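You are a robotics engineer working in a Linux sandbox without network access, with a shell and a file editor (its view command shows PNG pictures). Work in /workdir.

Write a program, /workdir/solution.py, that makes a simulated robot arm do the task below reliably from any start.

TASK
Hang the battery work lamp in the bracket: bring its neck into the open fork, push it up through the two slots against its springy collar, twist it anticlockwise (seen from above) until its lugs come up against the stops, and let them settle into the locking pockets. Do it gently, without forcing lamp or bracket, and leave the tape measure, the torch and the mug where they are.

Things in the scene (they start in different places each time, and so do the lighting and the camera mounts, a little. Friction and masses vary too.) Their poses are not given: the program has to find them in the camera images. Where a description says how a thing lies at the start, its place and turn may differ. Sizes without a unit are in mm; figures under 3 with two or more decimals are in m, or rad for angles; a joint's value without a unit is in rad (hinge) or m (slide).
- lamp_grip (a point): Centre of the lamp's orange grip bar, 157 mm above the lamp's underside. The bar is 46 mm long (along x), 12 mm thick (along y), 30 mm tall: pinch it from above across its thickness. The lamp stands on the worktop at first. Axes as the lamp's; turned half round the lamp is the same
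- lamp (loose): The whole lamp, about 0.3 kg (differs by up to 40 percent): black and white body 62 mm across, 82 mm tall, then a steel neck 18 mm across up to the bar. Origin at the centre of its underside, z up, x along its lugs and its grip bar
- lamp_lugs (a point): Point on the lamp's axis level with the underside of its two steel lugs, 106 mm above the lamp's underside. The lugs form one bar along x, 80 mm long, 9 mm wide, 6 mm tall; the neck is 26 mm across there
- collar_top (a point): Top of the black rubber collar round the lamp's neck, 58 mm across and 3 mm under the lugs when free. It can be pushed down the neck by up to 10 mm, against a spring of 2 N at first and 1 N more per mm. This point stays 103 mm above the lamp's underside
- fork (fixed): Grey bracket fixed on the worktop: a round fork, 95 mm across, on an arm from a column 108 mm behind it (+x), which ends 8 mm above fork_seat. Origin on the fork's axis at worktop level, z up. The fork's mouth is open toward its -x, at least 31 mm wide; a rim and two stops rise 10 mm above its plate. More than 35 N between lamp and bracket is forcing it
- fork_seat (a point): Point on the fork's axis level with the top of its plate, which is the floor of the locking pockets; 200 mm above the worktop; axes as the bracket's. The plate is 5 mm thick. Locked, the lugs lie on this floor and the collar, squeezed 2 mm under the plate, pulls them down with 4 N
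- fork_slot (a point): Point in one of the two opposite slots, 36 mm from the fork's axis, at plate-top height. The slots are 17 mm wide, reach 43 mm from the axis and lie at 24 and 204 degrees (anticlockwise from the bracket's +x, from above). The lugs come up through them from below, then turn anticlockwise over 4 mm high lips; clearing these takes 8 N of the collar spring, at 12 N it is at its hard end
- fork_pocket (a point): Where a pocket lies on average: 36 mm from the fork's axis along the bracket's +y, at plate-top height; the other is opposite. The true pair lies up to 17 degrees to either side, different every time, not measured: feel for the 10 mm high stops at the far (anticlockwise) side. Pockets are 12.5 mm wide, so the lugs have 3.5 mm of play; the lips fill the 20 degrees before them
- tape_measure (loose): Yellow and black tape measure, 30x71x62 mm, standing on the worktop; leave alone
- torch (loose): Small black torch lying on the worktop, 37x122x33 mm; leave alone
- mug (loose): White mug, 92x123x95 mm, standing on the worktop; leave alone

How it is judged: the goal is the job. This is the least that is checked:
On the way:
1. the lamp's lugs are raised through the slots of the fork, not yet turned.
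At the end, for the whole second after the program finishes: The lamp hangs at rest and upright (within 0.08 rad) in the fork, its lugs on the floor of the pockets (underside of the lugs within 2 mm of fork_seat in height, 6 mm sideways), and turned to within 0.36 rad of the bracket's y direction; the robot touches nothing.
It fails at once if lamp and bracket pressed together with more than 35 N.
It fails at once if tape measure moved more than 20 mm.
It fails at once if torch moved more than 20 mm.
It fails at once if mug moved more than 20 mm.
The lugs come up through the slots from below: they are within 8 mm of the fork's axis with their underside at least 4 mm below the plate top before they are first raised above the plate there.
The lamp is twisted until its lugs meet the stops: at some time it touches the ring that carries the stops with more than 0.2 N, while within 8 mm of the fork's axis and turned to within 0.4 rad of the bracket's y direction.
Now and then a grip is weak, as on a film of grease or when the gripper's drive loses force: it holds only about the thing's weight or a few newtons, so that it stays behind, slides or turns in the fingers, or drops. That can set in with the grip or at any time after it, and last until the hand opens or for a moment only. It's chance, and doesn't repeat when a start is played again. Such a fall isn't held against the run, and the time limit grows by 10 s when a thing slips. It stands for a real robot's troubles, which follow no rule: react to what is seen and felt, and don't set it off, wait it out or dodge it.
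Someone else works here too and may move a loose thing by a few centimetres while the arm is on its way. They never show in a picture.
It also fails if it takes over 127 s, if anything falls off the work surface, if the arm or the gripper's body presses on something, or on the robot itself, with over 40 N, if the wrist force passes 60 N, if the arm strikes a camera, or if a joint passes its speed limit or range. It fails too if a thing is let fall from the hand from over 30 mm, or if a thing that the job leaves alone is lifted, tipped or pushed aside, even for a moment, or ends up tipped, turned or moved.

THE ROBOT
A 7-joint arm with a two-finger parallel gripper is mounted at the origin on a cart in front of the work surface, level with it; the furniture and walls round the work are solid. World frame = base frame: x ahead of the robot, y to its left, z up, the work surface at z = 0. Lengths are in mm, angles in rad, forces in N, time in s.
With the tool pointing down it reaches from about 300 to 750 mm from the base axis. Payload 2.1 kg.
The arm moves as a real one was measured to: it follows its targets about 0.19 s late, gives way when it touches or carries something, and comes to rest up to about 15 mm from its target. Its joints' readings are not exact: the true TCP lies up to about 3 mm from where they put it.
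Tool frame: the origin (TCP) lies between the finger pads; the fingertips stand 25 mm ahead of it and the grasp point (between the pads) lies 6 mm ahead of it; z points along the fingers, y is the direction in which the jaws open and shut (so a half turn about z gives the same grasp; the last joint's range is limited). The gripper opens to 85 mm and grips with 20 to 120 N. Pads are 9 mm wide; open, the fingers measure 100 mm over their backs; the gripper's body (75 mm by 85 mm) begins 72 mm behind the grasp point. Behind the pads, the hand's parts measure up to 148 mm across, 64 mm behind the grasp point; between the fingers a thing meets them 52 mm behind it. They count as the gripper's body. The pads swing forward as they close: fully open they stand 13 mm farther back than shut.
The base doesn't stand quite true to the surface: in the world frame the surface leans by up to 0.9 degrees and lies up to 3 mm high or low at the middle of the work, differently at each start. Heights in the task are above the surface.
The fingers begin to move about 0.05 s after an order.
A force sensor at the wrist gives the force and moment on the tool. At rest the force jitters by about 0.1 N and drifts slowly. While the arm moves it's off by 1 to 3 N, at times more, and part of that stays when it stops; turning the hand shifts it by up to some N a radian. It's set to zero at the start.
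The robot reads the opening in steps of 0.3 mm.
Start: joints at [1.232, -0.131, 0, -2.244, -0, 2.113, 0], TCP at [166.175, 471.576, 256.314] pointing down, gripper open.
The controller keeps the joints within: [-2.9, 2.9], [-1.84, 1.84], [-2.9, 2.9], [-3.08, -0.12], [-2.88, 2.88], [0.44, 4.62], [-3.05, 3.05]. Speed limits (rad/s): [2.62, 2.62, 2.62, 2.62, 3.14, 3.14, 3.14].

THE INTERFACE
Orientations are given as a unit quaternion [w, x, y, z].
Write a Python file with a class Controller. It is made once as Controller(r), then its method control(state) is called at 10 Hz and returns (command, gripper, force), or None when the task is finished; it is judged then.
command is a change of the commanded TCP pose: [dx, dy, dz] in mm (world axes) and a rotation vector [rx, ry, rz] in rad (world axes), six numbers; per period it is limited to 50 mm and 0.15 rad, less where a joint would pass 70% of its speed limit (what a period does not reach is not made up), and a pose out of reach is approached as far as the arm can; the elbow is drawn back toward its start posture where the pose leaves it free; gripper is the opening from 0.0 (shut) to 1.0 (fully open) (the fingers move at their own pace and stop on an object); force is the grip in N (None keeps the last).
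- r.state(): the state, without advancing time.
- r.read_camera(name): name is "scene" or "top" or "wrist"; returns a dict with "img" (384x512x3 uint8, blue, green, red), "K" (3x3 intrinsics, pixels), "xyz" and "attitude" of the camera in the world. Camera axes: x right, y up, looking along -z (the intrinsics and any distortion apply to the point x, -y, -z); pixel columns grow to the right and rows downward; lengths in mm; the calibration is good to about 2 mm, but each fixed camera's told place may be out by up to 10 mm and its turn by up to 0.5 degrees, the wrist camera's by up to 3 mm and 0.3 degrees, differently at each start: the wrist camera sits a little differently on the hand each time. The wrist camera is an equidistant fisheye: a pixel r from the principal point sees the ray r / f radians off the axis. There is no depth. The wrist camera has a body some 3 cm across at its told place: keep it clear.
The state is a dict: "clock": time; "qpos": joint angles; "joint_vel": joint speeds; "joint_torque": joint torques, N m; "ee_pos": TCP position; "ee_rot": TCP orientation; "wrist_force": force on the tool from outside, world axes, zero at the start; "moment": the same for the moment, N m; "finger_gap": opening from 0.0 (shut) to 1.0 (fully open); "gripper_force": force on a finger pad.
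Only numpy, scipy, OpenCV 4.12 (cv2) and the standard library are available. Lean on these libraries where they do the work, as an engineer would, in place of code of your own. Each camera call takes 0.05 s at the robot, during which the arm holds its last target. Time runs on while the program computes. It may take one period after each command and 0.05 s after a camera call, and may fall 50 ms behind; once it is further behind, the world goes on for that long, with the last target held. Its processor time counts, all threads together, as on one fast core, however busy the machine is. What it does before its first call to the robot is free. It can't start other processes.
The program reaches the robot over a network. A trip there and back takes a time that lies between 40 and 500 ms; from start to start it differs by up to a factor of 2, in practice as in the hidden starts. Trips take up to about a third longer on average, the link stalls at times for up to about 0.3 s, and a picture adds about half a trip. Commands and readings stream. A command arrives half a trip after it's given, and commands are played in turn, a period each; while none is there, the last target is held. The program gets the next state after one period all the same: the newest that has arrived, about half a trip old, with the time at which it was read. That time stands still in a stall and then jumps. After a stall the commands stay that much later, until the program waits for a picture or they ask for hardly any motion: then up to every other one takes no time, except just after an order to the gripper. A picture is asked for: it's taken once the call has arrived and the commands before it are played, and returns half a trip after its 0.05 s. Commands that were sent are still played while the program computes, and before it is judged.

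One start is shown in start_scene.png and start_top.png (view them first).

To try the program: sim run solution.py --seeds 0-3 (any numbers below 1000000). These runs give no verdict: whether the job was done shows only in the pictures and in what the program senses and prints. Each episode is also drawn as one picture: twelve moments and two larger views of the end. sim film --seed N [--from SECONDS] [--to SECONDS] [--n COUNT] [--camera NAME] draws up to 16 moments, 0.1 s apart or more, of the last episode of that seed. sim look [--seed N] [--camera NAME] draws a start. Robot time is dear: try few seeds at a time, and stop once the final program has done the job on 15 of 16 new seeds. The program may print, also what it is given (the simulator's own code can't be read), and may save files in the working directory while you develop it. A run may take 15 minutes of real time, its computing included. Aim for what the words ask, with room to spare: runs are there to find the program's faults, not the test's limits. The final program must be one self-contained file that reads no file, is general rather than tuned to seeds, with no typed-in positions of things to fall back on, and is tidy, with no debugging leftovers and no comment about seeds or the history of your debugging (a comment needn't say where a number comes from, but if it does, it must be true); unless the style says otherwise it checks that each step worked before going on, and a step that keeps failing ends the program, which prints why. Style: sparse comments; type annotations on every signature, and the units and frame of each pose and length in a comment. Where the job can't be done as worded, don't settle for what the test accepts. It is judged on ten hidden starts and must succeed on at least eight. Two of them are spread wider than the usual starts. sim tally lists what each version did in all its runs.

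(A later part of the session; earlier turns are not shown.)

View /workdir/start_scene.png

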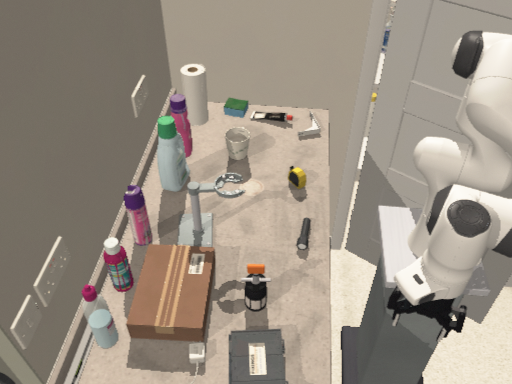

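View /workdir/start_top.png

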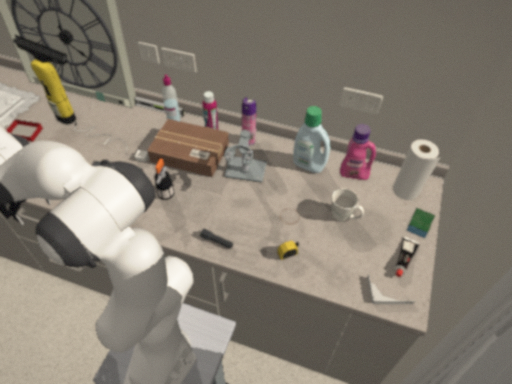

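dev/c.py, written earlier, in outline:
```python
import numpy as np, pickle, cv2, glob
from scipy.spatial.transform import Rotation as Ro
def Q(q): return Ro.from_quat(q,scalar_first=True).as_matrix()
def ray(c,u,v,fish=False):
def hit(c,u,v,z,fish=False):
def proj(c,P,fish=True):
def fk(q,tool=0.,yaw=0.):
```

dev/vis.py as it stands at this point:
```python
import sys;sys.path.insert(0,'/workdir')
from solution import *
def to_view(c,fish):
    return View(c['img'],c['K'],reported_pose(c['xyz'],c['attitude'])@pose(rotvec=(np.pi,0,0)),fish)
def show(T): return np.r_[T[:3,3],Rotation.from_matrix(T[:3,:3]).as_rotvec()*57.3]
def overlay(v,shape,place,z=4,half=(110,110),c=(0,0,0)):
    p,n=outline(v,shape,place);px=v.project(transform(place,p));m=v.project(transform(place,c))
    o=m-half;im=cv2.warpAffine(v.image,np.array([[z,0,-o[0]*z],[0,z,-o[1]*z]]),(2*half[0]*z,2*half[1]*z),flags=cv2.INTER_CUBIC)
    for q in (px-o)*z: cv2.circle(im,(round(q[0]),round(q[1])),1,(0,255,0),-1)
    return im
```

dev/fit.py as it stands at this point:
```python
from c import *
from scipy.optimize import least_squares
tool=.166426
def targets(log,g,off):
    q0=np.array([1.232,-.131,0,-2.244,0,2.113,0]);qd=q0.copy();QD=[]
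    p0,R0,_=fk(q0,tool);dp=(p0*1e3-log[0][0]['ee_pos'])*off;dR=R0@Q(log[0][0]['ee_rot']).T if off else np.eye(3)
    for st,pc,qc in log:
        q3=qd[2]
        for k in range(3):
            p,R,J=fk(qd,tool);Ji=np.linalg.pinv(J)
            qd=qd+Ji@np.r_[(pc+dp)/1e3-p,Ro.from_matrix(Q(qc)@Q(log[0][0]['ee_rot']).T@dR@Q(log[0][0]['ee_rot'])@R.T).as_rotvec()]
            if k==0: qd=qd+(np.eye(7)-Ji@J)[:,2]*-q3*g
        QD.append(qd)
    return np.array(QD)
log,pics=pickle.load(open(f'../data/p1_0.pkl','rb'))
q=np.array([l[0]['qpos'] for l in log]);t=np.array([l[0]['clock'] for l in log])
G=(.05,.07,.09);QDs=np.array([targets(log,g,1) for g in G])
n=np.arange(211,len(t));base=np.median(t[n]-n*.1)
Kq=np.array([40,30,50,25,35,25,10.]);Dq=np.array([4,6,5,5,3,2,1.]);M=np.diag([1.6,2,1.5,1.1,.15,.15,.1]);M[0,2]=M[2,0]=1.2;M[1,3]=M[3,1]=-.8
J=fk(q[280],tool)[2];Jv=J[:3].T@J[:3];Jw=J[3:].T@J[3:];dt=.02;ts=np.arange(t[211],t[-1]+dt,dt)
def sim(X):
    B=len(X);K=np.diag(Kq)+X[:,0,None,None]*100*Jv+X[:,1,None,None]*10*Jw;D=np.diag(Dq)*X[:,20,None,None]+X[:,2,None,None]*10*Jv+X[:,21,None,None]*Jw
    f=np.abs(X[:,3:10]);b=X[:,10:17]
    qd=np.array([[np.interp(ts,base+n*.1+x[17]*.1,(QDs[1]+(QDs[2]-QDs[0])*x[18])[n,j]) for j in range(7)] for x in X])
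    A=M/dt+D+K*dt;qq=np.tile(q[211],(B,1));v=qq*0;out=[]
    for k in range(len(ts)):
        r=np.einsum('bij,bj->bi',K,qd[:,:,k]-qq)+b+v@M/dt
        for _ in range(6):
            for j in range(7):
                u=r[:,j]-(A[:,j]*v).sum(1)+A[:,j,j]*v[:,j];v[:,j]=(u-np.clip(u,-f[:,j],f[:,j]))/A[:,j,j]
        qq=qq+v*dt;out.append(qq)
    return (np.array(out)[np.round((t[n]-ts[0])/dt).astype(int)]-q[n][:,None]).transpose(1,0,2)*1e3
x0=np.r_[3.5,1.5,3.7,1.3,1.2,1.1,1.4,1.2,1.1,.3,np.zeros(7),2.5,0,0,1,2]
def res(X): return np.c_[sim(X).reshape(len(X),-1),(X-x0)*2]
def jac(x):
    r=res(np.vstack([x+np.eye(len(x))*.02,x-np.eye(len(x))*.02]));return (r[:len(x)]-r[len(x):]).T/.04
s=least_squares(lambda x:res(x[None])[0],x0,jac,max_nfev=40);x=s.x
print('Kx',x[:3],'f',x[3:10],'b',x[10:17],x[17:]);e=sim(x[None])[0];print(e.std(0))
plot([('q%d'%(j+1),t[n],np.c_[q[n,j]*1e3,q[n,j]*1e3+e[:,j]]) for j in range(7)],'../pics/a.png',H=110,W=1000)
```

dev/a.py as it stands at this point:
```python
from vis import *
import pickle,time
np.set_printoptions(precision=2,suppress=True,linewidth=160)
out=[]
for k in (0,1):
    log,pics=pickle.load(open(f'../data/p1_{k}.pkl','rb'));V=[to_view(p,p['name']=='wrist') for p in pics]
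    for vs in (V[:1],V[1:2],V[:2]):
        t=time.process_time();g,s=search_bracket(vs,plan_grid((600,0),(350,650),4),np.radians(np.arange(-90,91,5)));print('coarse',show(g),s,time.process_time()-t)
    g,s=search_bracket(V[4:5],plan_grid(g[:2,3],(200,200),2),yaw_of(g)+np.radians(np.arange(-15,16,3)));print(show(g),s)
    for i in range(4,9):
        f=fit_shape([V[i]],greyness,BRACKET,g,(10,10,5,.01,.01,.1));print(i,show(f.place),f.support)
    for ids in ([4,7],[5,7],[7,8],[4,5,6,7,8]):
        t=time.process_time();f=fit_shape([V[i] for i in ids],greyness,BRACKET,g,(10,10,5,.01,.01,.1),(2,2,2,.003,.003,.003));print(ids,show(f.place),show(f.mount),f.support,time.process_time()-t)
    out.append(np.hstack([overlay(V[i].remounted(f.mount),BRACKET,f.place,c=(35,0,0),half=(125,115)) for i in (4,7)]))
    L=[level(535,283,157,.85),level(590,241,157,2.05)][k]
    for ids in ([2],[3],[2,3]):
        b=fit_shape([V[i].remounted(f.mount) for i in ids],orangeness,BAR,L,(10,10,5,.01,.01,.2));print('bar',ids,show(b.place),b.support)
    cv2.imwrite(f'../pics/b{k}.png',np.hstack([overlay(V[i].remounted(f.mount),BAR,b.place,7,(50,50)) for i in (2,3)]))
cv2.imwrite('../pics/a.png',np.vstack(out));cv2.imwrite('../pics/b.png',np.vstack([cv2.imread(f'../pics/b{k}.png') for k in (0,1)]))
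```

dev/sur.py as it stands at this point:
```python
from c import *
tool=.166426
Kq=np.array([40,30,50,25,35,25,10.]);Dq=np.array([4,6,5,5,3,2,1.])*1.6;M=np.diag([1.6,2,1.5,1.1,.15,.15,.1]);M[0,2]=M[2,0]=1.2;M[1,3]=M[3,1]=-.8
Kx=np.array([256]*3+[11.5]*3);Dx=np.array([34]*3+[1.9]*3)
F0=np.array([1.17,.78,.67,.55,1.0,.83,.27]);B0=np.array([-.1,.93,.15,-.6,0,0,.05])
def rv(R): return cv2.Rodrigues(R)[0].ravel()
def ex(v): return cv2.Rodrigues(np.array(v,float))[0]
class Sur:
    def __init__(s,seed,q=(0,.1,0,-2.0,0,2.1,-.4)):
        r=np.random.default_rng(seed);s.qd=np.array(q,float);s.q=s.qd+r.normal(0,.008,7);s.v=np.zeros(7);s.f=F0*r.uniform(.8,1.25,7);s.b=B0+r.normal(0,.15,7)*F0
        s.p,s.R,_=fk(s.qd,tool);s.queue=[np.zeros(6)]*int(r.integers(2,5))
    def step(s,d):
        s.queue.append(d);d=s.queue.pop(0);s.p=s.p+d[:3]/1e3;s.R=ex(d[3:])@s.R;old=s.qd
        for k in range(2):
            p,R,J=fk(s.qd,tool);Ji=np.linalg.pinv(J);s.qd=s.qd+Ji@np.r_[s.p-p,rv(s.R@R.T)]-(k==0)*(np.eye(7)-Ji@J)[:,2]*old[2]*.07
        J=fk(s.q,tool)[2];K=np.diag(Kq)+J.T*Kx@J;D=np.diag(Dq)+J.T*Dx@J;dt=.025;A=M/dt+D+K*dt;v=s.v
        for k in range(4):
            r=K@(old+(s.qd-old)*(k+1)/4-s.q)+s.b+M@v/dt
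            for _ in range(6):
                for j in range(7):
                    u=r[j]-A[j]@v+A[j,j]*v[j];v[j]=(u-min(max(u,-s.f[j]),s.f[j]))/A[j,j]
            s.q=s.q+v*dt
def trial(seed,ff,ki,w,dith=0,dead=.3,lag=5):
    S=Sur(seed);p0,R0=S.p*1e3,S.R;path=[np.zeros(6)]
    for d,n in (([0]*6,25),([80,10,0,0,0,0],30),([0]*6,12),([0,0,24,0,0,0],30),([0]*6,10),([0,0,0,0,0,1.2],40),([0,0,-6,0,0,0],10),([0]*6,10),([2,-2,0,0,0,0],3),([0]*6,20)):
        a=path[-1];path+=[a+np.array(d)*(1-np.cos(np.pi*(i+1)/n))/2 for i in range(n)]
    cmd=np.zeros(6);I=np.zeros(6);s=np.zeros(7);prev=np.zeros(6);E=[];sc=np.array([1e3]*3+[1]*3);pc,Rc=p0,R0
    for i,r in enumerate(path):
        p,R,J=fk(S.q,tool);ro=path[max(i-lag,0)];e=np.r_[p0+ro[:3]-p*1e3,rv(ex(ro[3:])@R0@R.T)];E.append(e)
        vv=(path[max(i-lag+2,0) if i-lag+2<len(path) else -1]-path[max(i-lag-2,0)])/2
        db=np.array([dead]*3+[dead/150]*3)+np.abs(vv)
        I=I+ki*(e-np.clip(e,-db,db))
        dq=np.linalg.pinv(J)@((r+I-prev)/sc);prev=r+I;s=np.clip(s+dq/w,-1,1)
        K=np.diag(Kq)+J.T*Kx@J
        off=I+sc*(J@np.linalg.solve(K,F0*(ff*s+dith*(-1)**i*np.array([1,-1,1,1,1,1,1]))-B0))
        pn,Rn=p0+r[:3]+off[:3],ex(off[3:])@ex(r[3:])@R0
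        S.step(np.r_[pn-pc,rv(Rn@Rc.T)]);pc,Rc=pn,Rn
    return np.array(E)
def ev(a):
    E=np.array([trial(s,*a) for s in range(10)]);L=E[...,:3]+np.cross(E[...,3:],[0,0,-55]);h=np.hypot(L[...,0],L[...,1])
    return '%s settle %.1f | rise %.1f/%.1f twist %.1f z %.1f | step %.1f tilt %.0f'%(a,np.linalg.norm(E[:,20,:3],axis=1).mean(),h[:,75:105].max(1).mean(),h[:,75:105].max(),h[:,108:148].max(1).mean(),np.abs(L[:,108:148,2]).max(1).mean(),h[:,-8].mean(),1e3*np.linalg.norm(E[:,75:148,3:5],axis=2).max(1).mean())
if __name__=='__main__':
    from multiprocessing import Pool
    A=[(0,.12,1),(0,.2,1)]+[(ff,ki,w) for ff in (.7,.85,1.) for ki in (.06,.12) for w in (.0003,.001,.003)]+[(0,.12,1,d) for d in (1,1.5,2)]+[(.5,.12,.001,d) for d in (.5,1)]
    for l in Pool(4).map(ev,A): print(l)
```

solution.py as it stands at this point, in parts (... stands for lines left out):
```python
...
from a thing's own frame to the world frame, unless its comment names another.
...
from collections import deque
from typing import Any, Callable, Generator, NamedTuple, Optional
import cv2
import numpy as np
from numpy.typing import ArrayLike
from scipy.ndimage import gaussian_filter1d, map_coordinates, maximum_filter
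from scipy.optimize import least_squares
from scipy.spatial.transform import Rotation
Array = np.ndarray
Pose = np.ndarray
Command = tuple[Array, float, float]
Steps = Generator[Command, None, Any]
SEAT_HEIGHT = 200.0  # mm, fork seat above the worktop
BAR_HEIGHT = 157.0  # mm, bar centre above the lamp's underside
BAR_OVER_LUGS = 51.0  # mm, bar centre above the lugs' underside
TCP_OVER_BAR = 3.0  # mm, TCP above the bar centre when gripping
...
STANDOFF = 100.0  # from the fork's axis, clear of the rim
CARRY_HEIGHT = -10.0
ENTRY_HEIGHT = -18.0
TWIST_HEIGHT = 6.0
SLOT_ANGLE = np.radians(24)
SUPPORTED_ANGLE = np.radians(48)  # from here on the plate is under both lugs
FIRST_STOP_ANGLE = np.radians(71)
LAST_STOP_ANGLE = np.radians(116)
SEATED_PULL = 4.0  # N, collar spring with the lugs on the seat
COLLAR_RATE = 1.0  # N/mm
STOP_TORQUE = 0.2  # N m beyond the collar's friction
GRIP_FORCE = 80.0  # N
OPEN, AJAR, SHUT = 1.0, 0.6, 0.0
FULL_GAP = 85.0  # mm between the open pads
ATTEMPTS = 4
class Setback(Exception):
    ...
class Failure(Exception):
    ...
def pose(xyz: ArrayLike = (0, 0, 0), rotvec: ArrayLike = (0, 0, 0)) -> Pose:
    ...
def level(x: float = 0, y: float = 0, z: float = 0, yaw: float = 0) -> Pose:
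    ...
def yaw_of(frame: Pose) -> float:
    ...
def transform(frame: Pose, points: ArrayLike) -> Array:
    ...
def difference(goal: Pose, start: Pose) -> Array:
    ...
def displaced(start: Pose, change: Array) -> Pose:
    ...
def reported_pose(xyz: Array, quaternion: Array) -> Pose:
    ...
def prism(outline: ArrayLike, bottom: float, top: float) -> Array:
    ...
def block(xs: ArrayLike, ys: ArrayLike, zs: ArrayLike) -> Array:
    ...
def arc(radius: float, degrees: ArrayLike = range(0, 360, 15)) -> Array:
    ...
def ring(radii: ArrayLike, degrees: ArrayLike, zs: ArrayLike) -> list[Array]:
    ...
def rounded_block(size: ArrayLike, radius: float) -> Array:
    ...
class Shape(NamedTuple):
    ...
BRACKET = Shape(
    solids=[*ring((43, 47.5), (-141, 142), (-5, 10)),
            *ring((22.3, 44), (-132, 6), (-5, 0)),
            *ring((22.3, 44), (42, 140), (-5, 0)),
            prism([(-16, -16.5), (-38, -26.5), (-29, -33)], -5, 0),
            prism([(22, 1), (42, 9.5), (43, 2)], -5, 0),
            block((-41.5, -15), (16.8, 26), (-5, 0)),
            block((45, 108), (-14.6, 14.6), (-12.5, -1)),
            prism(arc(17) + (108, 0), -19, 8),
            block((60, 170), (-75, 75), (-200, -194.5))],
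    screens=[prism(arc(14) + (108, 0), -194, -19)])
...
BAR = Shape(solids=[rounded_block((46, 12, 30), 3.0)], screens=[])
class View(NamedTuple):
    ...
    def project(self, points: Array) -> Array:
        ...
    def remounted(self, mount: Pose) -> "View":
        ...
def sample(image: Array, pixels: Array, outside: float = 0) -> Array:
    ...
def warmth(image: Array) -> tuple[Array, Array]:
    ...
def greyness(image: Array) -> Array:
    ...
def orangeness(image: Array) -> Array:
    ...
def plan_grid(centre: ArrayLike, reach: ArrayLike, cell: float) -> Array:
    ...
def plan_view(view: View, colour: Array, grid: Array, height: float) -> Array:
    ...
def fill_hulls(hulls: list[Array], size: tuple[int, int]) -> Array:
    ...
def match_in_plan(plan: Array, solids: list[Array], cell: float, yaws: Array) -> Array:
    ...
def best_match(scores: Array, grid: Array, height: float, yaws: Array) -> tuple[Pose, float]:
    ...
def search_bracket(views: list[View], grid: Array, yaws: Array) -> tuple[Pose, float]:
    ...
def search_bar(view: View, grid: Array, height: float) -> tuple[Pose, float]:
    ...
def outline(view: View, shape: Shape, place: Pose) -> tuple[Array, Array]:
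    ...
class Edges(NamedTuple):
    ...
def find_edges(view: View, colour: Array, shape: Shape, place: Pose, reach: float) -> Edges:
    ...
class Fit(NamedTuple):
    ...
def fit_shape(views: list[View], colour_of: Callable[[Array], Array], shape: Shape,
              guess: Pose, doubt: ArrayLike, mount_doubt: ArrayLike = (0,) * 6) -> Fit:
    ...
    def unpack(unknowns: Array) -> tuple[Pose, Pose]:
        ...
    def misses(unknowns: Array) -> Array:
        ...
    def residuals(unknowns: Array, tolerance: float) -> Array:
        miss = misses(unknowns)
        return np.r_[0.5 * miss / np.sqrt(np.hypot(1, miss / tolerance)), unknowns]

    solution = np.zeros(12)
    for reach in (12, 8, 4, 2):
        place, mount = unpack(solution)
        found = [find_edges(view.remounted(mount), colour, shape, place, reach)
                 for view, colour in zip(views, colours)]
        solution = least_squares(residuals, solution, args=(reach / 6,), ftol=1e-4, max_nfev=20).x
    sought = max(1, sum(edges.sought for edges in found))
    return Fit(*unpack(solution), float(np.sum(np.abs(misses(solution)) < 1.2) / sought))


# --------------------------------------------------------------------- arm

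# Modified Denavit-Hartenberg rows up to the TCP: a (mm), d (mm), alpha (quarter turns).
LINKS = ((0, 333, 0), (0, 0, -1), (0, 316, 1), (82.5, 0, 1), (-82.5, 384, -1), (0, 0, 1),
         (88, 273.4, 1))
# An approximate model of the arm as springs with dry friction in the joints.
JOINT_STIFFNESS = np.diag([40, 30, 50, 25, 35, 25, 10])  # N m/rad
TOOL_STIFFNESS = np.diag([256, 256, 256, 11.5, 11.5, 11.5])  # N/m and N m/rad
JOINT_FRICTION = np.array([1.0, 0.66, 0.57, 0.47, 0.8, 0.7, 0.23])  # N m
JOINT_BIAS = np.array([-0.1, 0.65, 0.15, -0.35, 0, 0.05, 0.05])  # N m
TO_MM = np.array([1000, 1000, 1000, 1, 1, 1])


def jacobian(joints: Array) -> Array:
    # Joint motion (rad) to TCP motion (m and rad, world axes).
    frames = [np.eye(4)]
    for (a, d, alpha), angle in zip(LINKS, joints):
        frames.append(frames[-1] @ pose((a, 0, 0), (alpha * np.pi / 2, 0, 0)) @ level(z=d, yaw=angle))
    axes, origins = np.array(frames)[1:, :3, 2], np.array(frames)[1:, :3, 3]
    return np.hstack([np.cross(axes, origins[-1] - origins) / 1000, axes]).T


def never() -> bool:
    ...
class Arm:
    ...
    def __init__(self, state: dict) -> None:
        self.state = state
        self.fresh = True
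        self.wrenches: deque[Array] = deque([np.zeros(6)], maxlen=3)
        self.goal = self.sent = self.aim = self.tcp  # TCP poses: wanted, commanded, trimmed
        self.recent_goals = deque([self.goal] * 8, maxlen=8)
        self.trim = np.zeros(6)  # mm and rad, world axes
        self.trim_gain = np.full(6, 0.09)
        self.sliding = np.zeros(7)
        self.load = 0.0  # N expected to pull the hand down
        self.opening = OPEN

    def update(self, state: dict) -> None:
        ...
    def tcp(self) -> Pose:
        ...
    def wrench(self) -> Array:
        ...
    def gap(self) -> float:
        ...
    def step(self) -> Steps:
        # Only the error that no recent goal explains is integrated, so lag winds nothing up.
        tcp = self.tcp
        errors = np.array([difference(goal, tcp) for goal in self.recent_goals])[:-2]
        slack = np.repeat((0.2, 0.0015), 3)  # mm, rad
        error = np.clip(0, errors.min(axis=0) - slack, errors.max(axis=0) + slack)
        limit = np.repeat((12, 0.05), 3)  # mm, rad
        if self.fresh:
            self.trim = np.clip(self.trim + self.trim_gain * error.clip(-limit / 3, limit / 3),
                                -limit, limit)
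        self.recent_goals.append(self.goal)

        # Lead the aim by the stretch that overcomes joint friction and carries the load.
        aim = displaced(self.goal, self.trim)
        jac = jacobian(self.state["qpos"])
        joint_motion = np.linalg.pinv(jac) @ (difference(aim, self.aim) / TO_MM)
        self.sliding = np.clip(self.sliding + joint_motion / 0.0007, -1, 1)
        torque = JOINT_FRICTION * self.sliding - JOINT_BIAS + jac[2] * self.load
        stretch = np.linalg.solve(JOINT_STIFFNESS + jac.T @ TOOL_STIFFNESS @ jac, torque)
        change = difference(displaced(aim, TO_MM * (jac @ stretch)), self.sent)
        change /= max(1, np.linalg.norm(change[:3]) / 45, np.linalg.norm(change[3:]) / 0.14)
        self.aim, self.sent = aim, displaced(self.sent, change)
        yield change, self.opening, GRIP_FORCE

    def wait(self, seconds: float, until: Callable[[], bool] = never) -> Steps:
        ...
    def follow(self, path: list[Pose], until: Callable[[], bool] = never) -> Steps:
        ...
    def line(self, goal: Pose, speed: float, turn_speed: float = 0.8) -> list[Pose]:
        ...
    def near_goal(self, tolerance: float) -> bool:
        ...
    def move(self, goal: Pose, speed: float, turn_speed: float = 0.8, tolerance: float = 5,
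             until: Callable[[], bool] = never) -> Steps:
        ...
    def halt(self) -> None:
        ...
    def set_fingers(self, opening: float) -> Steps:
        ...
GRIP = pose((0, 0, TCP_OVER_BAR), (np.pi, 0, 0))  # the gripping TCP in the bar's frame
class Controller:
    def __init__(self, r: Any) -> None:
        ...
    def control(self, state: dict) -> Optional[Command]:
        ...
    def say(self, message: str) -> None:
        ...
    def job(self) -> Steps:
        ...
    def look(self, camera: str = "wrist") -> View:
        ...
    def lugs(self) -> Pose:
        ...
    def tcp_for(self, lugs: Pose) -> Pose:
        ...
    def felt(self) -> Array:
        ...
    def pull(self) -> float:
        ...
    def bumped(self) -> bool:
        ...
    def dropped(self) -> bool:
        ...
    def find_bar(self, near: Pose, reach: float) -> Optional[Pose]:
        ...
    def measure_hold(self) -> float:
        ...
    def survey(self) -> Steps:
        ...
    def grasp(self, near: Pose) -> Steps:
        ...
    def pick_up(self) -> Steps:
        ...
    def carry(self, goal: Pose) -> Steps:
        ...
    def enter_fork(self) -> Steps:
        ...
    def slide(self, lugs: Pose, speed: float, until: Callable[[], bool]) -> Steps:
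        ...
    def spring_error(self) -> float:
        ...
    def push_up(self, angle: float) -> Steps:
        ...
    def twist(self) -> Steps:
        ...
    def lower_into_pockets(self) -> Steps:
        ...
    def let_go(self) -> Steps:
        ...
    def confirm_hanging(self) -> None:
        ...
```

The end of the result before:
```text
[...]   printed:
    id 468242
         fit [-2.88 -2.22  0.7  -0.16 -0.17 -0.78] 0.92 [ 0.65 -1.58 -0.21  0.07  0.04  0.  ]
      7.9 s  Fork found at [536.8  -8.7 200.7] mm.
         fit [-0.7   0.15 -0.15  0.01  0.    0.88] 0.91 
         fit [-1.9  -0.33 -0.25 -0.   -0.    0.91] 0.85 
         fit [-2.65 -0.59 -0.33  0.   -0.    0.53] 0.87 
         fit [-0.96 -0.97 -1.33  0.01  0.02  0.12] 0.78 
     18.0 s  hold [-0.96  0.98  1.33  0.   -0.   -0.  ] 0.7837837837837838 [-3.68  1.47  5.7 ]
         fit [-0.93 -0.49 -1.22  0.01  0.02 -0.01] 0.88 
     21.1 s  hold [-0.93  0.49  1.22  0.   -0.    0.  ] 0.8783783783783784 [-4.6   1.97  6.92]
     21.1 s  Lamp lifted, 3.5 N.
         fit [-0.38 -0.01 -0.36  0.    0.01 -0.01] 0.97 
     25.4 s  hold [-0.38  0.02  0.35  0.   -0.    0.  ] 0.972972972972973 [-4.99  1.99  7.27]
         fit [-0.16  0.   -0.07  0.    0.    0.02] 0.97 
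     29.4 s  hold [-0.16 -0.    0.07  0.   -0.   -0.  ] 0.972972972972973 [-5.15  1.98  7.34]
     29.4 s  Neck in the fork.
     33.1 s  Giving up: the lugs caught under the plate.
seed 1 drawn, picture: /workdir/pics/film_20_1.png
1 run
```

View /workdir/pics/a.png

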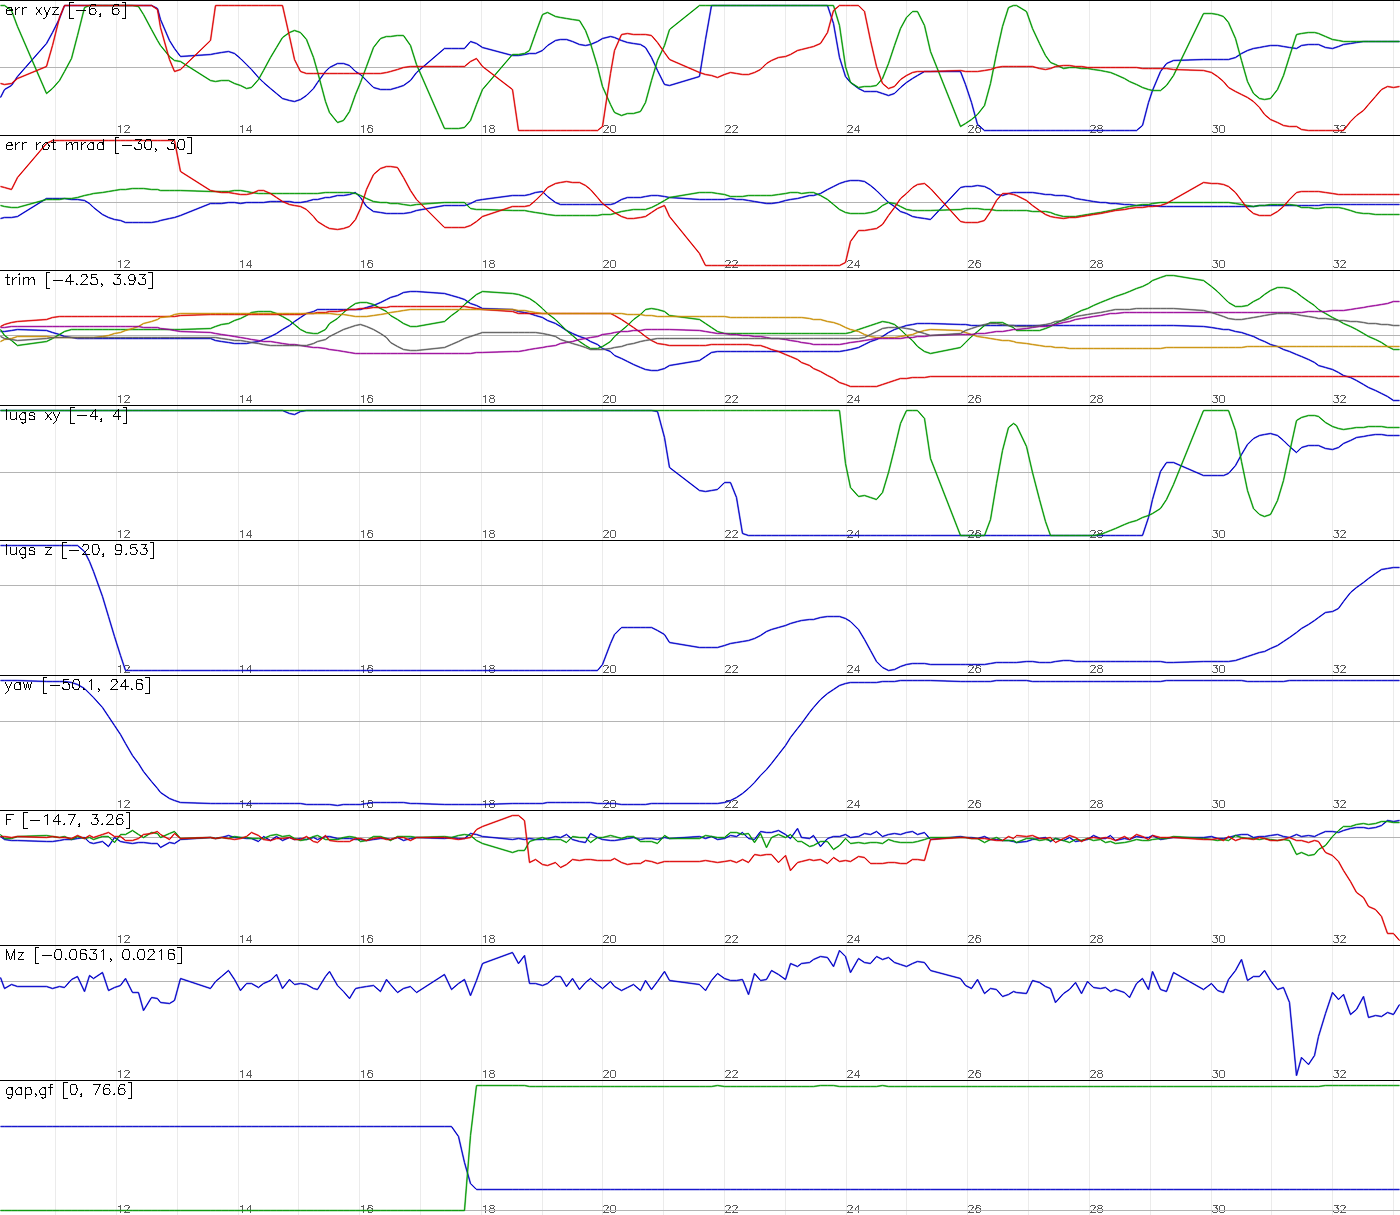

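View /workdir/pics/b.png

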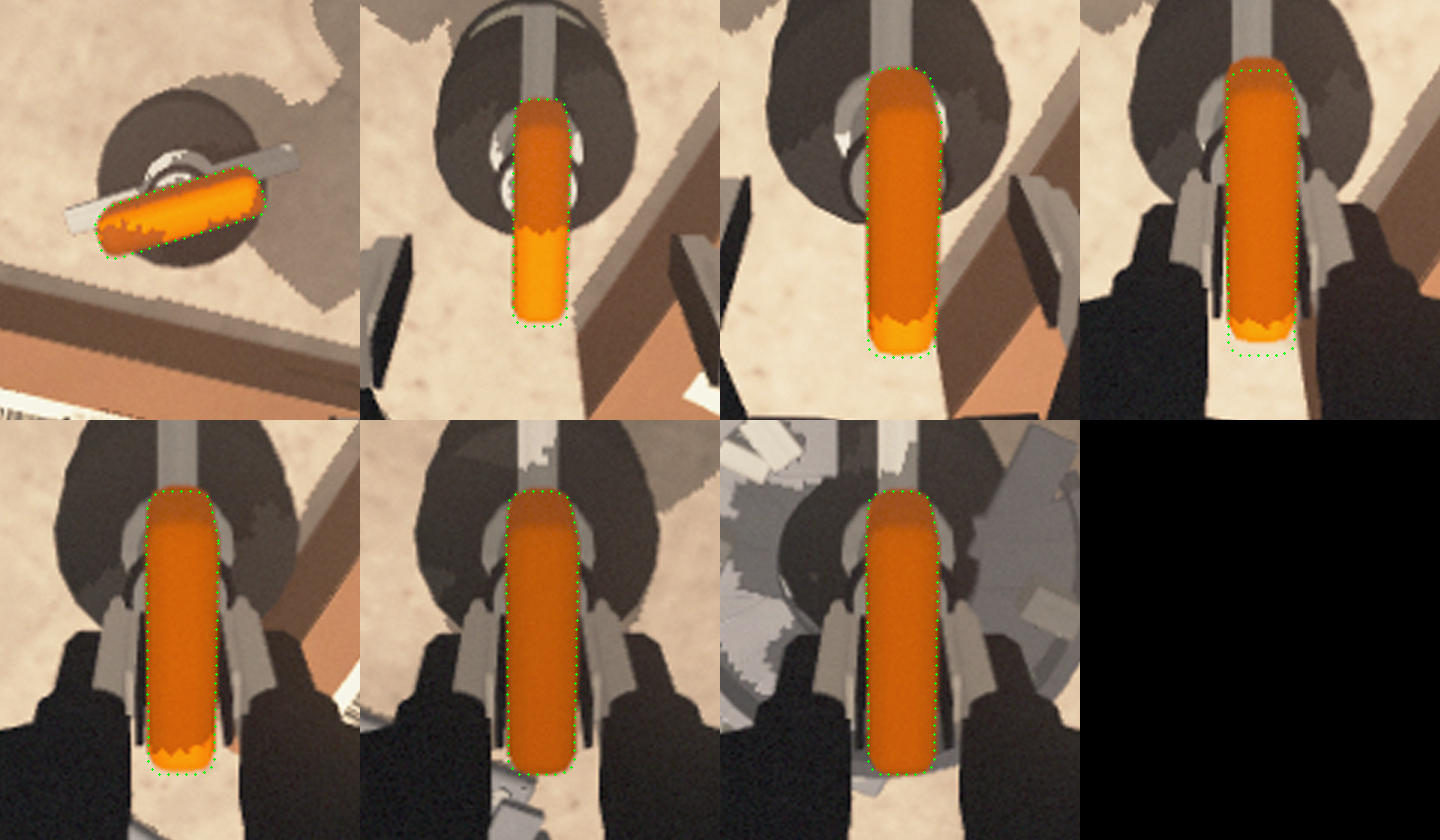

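```bash
cd /workdir/dev; cp ../data/r_468242.pkl ../data/osc.pkl; cat > fit2.py <<'E'
from c import *
import sys
from scipy.optimize import least_squares
tool=.166426
log,pics,_=pickle.load(open(sys.argv[1],'rb'));T1=float(sys.argv[2])
q=np.array([l['st']['qpos'] for l in log]);t=np.array([l['st']['clock'] for l in log]);vel=np.array([l['st']['joint_vel'] for l in log]);W=np.array([l['st']['wrist_force'][2] for l in log])
def targets(g):
    qd=np.array([1.232,-.131,0,-2.244,0,2.113,0]);p0,R0,_=fk(qd,tool);dp=p0*1e3-log[0]['tcp'][:3,3];dR=log[0]['tcp'][:3,:3].T@R0;QD=[]
    for l in log:
        q3=qd[2]
        for k in range(3):
            p,R,J=fk(qd,tool);Ji=np.linalg.pinv(J)
            qd=qd+Ji@np.r_[(l['sent'][:3,3]+dp)/1e3-p,Ro.from_matrix(l['sent'][:3,:3]@dR@R.T).as_rotvec()]
            if k==0: qd=qd+(np.eye(7)-Ji@J)[:,2]*-q3*g
        QD.append(qd)
    return np.array(QD)
QDs=np.array([targets(g) for g in (.05,.07,.09)])
cuts=sorted({int(np.searchsorted(t,p[0]+1e-6))-1 for p in pics})+[len(t)-1];segs=[(a,b) for a,b in zip(cuts,cuts[1:]) if b-a>8 and t[b]<T1]
Kq=np.array([40,30,50,25,35,25,10.]);Dq=np.array([4,6,5,5,3,2,1.]);M=np.diag([1.6,2,1.5,1.1,.15,.15,.1]);M[0,2]=M[2,0]=1.2;M[1,3]=M[3,1]=-.8
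Js=np.array([fk(x,tool)[2] for x in q]);dt=.025
def sim(X):
    res=[];f=np.abs(X[:,3:10]);b=X[:,10:17]
    for a,e in segs:
        n=np.arange(a+1,e+1);base=np.median(t[n]-n*.1);ts=np.arange(t[a+1],t[e]+2*dt,dt);m=np.arange(max(a-1,0),e+1)
        qd=np.array([[np.interp(ts,base+m*.1+x[17]*.1,(QDs[1]+(QDs[2]-QDs[0])*x[18])[m,j]) for j in range(7)] for x in X])
        qq=np.tile(q[a+1],(len(X),1));v=qq*0+vel[a+1];out=[qq];MM=M*X[:,19,None,None]
        for k in range(1,len(ts)):
            i=min(np.searchsorted(t,ts[k]),len(t)-1);J=Js[i];Jv=J[:3].T@J[:3];Jw=J[3:].T@J[3:]
            K=np.diag(Kq)+X[:,0,None,None]*100*Jv+X[:,1,None,None]*10*Jw;D=np.diag(Dq)*X[:,20,None,None]+X[:,2,None,None]*10*Jv+X[:,21,None,None]*Jw
            Jc=np.cross(J[3:].T,[0,0,1]).T;h=X[:,22,None,None]*.1;Z=h*(J[:3].T@Jc+Jc.T@J[:3])+h*h*(Jc.T@Jc);K=K+X[:,0,None,None]*100*Z;D=D+X[:,2,None,None]*10*Z
            A=MM/dt+D+K*dt;r=np.einsum('bij,bj->bi',K,qd[:,:,k]-qq)+b+np.einsum('bij,bj->bi',MM,v)/dt+J[2]*W[i]*(abs(W[i])>1.5)
            for _ in range(6):
                for j in range(7):
                    u=r[:,j]-(A[:,j]*v).sum(1)+A[:,j,j]*v[:,j];v[:,j]=(u-np.clip(u,-f[:,j],f[:,j]))/A[:,j,j]
            qq=qq+v*dt;out.append(qq)
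        out=np.array(out);u=(t[n]-ts[0])/dt;i=u.astype(int);u=(u-i)[:,None,None]
        res.append((out[i]*(1-u)+out[i+1]*u-q[n][:,None])/(1+np.abs(vel[n]).max(1)*30)[:,None,None])
    return np.concatenate(res).transpose(1,0,2)*1e3
x0=np.r_[3.5,1.5,3.7,1.1,.9,.8,.8,.8,.7,.3,0,.8,0,-.5,0,0,0,3,0,1,1,2,1]
def res(X):
    e=sim(X).reshape(len(X),-1);return np.c_[e/np.sqrt(np.hypot(1,e/2)),(X-x0)*2]
def jac(x):
    r=res(np.vstack([x+np.eye(len(x))*.02,x-np.eye(len(x))*.02]));return (r[:len(x)]-r[len(x):]).T/.04
x=least_squares(lambda x:res(x[None])[0],x0,jac,max_nfev=40).x
print('Kx',x[:3],'f',x[3:10],'b',x[10:17],'delay,g,M,Dq,Dw,h',x[17:]);print(sim(x[None])[0].std(0))
E
OMP_NUM_THREADS=1 python3 fit2.py ../data/osc.pkl 30 &
python3 - <<'E'
from vis import *
import pickle
for k in (0,1):
    log,pics=pickle.load(open(f'../data/p1_{k}.pkl','rb'))
    pickle.dump(([dict(st=s,sent=reported_pose(p,q),tcp=reported_pose(s['ee_pos'],s['ee_rot'])) for s,p,q in log],[(max(p['st']['clock']-.2,0),) for p in pics],0),open(f'../data/old{k}.pkl','wb'))
E
for k in 0 1; do (OMP_NUM_THREADS=1 python3 fit2.py ../data/old$k.pkl 60 | sed "s/^/old$k /") & done; wait
```

```text
old1 Kx [3.357 1.329 3.119] f [1.101 0.94  0.855 0.739 0.785 0.745 0.304] b [ 0.001  1.208 -0.178 -0.804 -0.06   0.039  0.067] delay,g,M,Dq,Dw,h [3.855 0.163 0.916 1.177 2.091 1.46 ]
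old1 [0.508 0.41  0.478 0.26  0.131 0.263 0.32 ]
Kx [3.711 1.244 3.974] f [0.622 1.11  0.694 0.749 0.771 0.771 0.302] b [-0.096  1.425  0.158 -0.853 -0.142 -0.06   0.069] delay,g,M,Dq,Dw,h [3.789 0.067 1.07  1.189 2.055 1.469]
[0.772 0.554 0.764 0.487 0.586 0.569 0.396]
old0 Kx [3.749 1.498 3.751] f [1.073 0.993 0.788 0.736 0.837 0.751 0.316] b [-0.027  1.313  0.054 -0.806  0.013  0.008  0.07 ] delay,g,M,Dq,Dw,h [3.896 0.083 1.049 1.276 2.167 1.597]
old0 [0.341 0.484 0.313 0.509 0.184 0.175 0.585]
```

```bash
cd /workdir/dev; python3 - <<'E'
s=open('bottom.py').read()
s=s.replace("np.diag([256, 256, 256, 11.5, 11.5, 11.5])  # N/m and N m/rad","np.diag([400, 400, 400, 15, 15, 15])  # N/m and N m/rad").replace("TOOL_STIFFNESS","FLANGE_STIFFNESS")
s=s.replace("[1.0, 0.66, 0.57, 0.47, 0.8, 0.7, 0.23]","[0.58, 0.85, 0.58, 0.64, 0.65, 0.64, 0.25]").replace("[-0.1, 0.65, 0.15, -0.35, 0, 0.05, 0.05]","[0, 1.05, 0, -0.55, 0, 0.05, 0.07]")
s=s.replace("(88, 273.4, 1))","(88, 107, 1))\nTOOL_LENGTH = 166.4  # mm, flange to TCP").replace("up to the TCP: a","up to the flange: a")
s=s.replace('''def jacobian(joints: Array) -> Array:
    # Joint motion (rad) to TCP motion (m and rad, world axes).''','''def jacobians(joints: Array) -> list[Array]:
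    # Joint motion (rad) to the motion (m and rad, world axes) of the flange and of the TCP.''')
s=s.replace('''    return np.hstack([np.cross(axes, origins[-1] - origins) / 1000, axes]).T''','''    return [np.hstack([np.cross(axes, point - origins) / 1000, axes]).T
            for point in (origins[-1], origins[-1] + TOOL_LENGTH * axes[-1])]''')
s=s.replace('jac = jacobian(self','flange, jac = jacobians(self').replace("jac.T @ FLANGE_STIFFNESS @ jac","flange.T @ FLANGE_STIFFNESS @ flange")
s=s.replace("joint_motion / 0.0007","joint_motion / FRICTION_RAMP").replace("TO_MM = ","FRICTION_RAMP = 0.0007  # rad of joint motion over which the compensation builds up\nTRIM_GAIN = 0.09\nTO_MM = ").replace("np.full(6, 0.09)","np.full(6, TRIM_GAIN)")
open('bottom.py','w').write(s)
s=open('sur.py').read()
s=s.replace("*1.6;M=","*1.2;M=").replace("[256]*3+[11.5]*3","[390]*3+[14.5]*3").replace("[34]*3+[1.9]*3","[37]*3+[2]*3").replace("[1.17,.78,.67,.55,1.0,.83,.27]","[1,1.03,.78,.75,.8,.76,.31]").replace("[-.1,.93,.15,-.6,0,0,.05]","[0,1.05,0,-.55,0,.05,.07]").replace("J=fk(s.q,tool)[2];K","J=fk(s.q,0)[2];K").replace("r.uniform(.8,1.25,7);","r.uniform(.87,1.15,7);s.f[0]=r.uniform(.55,1.15);")
open('sur.py','w').write(s)
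E
cat top.py bottom.py > ../solution.py
cat > tune.py <<'E'
from sur import *
from vis import *
import solution as so
FR=so.JOINT_FRICTION.copy()
def trial(seed,ff,ki,w):
    so.JOINT_FRICTION=FR*ff;so.TRIM_GAIN=ki;so.FRICTION_RAMP=w;S=Sur(seed);n=0
    def st():
        p,R,_=fk(S.q,tool);return dict(clock=n*.1,qpos=S.q,ee_pos=p*1e3,ee_rot=Ro.from_matrix(R).as_quat(scalar_first=True),wrist_force=np.zeros(3),moment=np.zeros(3))
    a=Arm(st());o=[]
    def run(g):
        nonlocal n;E=[]
        for c in g: S.step(c[0]);n+=1;a.update(st());E.append(difference(a.goal@level(z=55),a.tcp@level(z=55)))
        return np.array(E)
    run(a.move(level(-50,-150)@a.goal,130))
    for d,v,tol in ((level(z=-8),40,2.5),(level(100,10),35,1.2)):
        E=run(a.move(d@a.goal,v,tolerance=tol));o+=[len(E),np.linalg.norm(E[-1,:3])]
    E=run(a.move(level(z=24)@a.goal,8));o+=[np.hypot(*E[:,:2].T).max()]
    E=run(a.move(a.goal@level(yaw=-1),8,.2));o+=[np.hypot(*E[:,:2].T).max(),abs(E[:,2]).max()]
    E=run(a.wait(4));o+=[np.linalg.norm(E[:,:3],axis=1).max()]
    return o
def ev(a):
    r=np.array([trial(s,*a) for s in range(12)]);return '%s %s max %s'%(a,r.mean(0).round(1),r.max(0)[3:].round(1))
from multiprocessing import Pool
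for l in Pool(4).map(ev,[(f,k,w) for f in (.85,1,1.15) for k in (.06,.1) for w in (.0004,.0008,.002)]): print(l)
E
OMP_NUM_THREADS=1 python3 tune.py
cat > a.py <<'E'
from vis import *
import solution as so,pickle
np.set_printoptions(precision=2,suppress=True,linewidth=160)
log,pics,fits=pickle.load(open('../data/osc.pkl','rb'));seat=fits[0][3][0]
def o2(image):
    hue, saturation, value = cv2.split(cv2.cvtColor(image.astype(np.float32), cv2.COLOR_BGR2HSV))
    f=image.astype(np.float32);return np.clip((f[...,2]-1.4*f[...,0])/150,0,1.5)*(abs(hue-27)<16)
for col in (orangeness,o2):
  for r in (3,4):
    B=Shape([rounded_block((46,12,30),r)],[]);print(r)
    for i,(v,n,g,f) in enumerate(fits[1:]):
        F=fit_shape([View(*v[0])],col,B,f[0],(20,20,30,.003,.003,.1));print(show(np.linalg.inv(seat)@F.place if i<3 else F.place@GRIP@level(z=3)),round(F.support,2))
E
python3 a.py
```

```text
(0.85, 0.06, 0.0004) [16.5  2.8 48.2  1.6  1.9  2.2  1.6  1.9] max [6.  6.  8.3 2.3 7.9]
(0.85, 0.06, 0.0008) [15.5  2.8 46.8  1.6  1.9  2.1  1.6  1.9] max [6.1 6.1 8.4 2.3 7.9]
(0.85, 0.06, 0.002) [16.7  2.8 44.9  1.6  2.   2.1  1.6  1.9] max [6.3 6.3 8.5 2.3 8. ]
(0.85, 0.1, 0.0004) [12.8  2.4 48.3  1.6  1.7  2.1  1.5  1.7] max [6.  6.  8.4 2.3 7.9]
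(0.85, 0.1, 0.0008) [12.8  2.4 47.8  1.6  1.7  2.   1.4  1.7] max [5.9 6.  8.5 2.3 7.9]
(0.85, 0.1, 0.002) [12.8  2.4 47.2  1.6  1.7  1.9  1.4  1.7] max [6.1 6.2 8.5 2.2 8. ]
(1, 0.06, 0.0004) [13.   2.7 44.4  1.4  1.6  1.8  1.1  1.9] max [6.  6.  8.5 1.7 8.1]
(1, 0.06, 0.0008) [12.4  2.6 42.8  1.4  1.6  1.8  1.1  1.9] max [6.2 6.2 8.6 1.7 8.2]
(1, 0.06, 0.002) [12.5  2.6 41.1  1.4  1.7  1.9  1.1  1.9] max [6.5 6.5 8.8 1.8 8.3]
(1, 0.1, 0.0004) [11.6  2.3 46.5  1.5  1.5  1.6  1.   1.8] max [5.9 5.9 8.5 1.7 8.2]
(1, 0.1, 0.0008) [11.8  2.3 46.2  1.6  1.5  1.6  0.9  1.8] max [6.  6.  8.6 1.7 8.2]
(1, 0.1, 0.002) [11.4  2.3 45.4  1.5  1.5  1.7  1.   1.8] max [6.4 6.4 8.8 1.7 8.1]
(1.15, 0.06, 0.0004) [12.3  2.5 42.4  1.4  1.6  1.9  0.7  1.9] max [6.2 6.3 8.6 1.2 8.3]
(1.15, 0.06, 0.0008) [11.9  2.3 41.5  1.4  1.6  1.9  0.7  2. ] max [6.4 6.6 8.7 1.2 8.4]
(1.15, 0.06, 0.002) [11.3  2.3 40.9  1.4  1.6  2.1  0.7  2.2] max [6.6 6.7 9.1 1.2 8.6]
(1.15, 0.1, 0.0004) [11.6  2.  42.4  1.5  1.5  1.9  0.6  2. ] max [6.1 6.1 8.4 1.1 8.1]
(1.15, 0.1, 0.0008) [11.2  2.  42.3  1.6  1.6  1.9  0.6  2. ] max [6.3 6.4 8.4 1.1 8. ]
(1.15, 0.1, 0.002) [10.9  1.9 43.1  1.5  1.5  2.1  0.7  2.1] max [6.6 6.7 8.9 1.2 8.2]
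3
[  9.55 237.03 -50.13   0.01  -0.   -49.59] 1.0
[  9.09 234.22 -50.39  -0.    -0.   -49.45] 1.0
[  8.49 235.2  -46.56  -0.01   0.   -49.81] 0.99
[-5.37  1.49  7.52 -0.21 -0.04 -0.51] 0.97
[-5.43  2.03  6.76 -0.2  -0.06 -0.15] 0.97
[-5.45  2.02  6.55 -0.19 -0.07 -0.18] 0.96
[-5.45  1.99  6.83 -0.19 -0.07 -0.25] 0.97
4
[  9.17 236.76 -46.7    0.01  -0.   -49.76] 1.0
[  8.12 235.3  -46.5   -0.    -0.   -49.36] 1.0
[  7.79 235.95 -43.83  -0.01   0.   -49.88] 1.0
[-6.29  1.54  5.09 -0.2  -0.04 -0.42] 1.0
[-6.5   2.05  4.05 -0.19 -0.06 -0.08] 1.0
[-6.4   2.06  4.1  -0.19 -0.07 -0.09] 0.97
[-6.34  2.02  4.34 -0.19 -0.07 -0.17] 1.0
3
[  9.18 236.58 -48.28   0.01  -0.   -49.35] 1.0
[  8.37 235.03 -47.83  -0.    -0.   -49.61] 1.0
[  8.17 235.51 -45.53  -0.02   0.01 -49.78] 0.97
[-5.76  1.57  6.83 -0.2  -0.04 -0.44] 0.99
[-5.76  2.06  6.15 -0.2  -0.06 -0.1 ] 0.97
[-5.81  2.02  5.92 -0.19 -0.07 -0.07] 0.97
[-5.72  1.97  6.39 -0.19 -0.07 -0.22] 0.96
4
[  8.69 236.45 -44.21   0.    -0.   -49.58] 1.0
[  7.74 235.75 -44.86  -0.    -0.   -49.59] 1.0
[  7.49 236.2  -42.94  -0.02   0.01 -49.71] 1.0
[-6.73  1.59  4.27 -0.21 -0.04 -0.45] 1.0
[-6.69  2.08  3.73 -0.19 -0.06 -0.03] 1.0
[-6.74  2.02  3.65 -0.19 -0.07 -0.1 ] 1.0
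[-6.68  1.99  3.84 -0.19 -0.07 -0.18] 1.0
```

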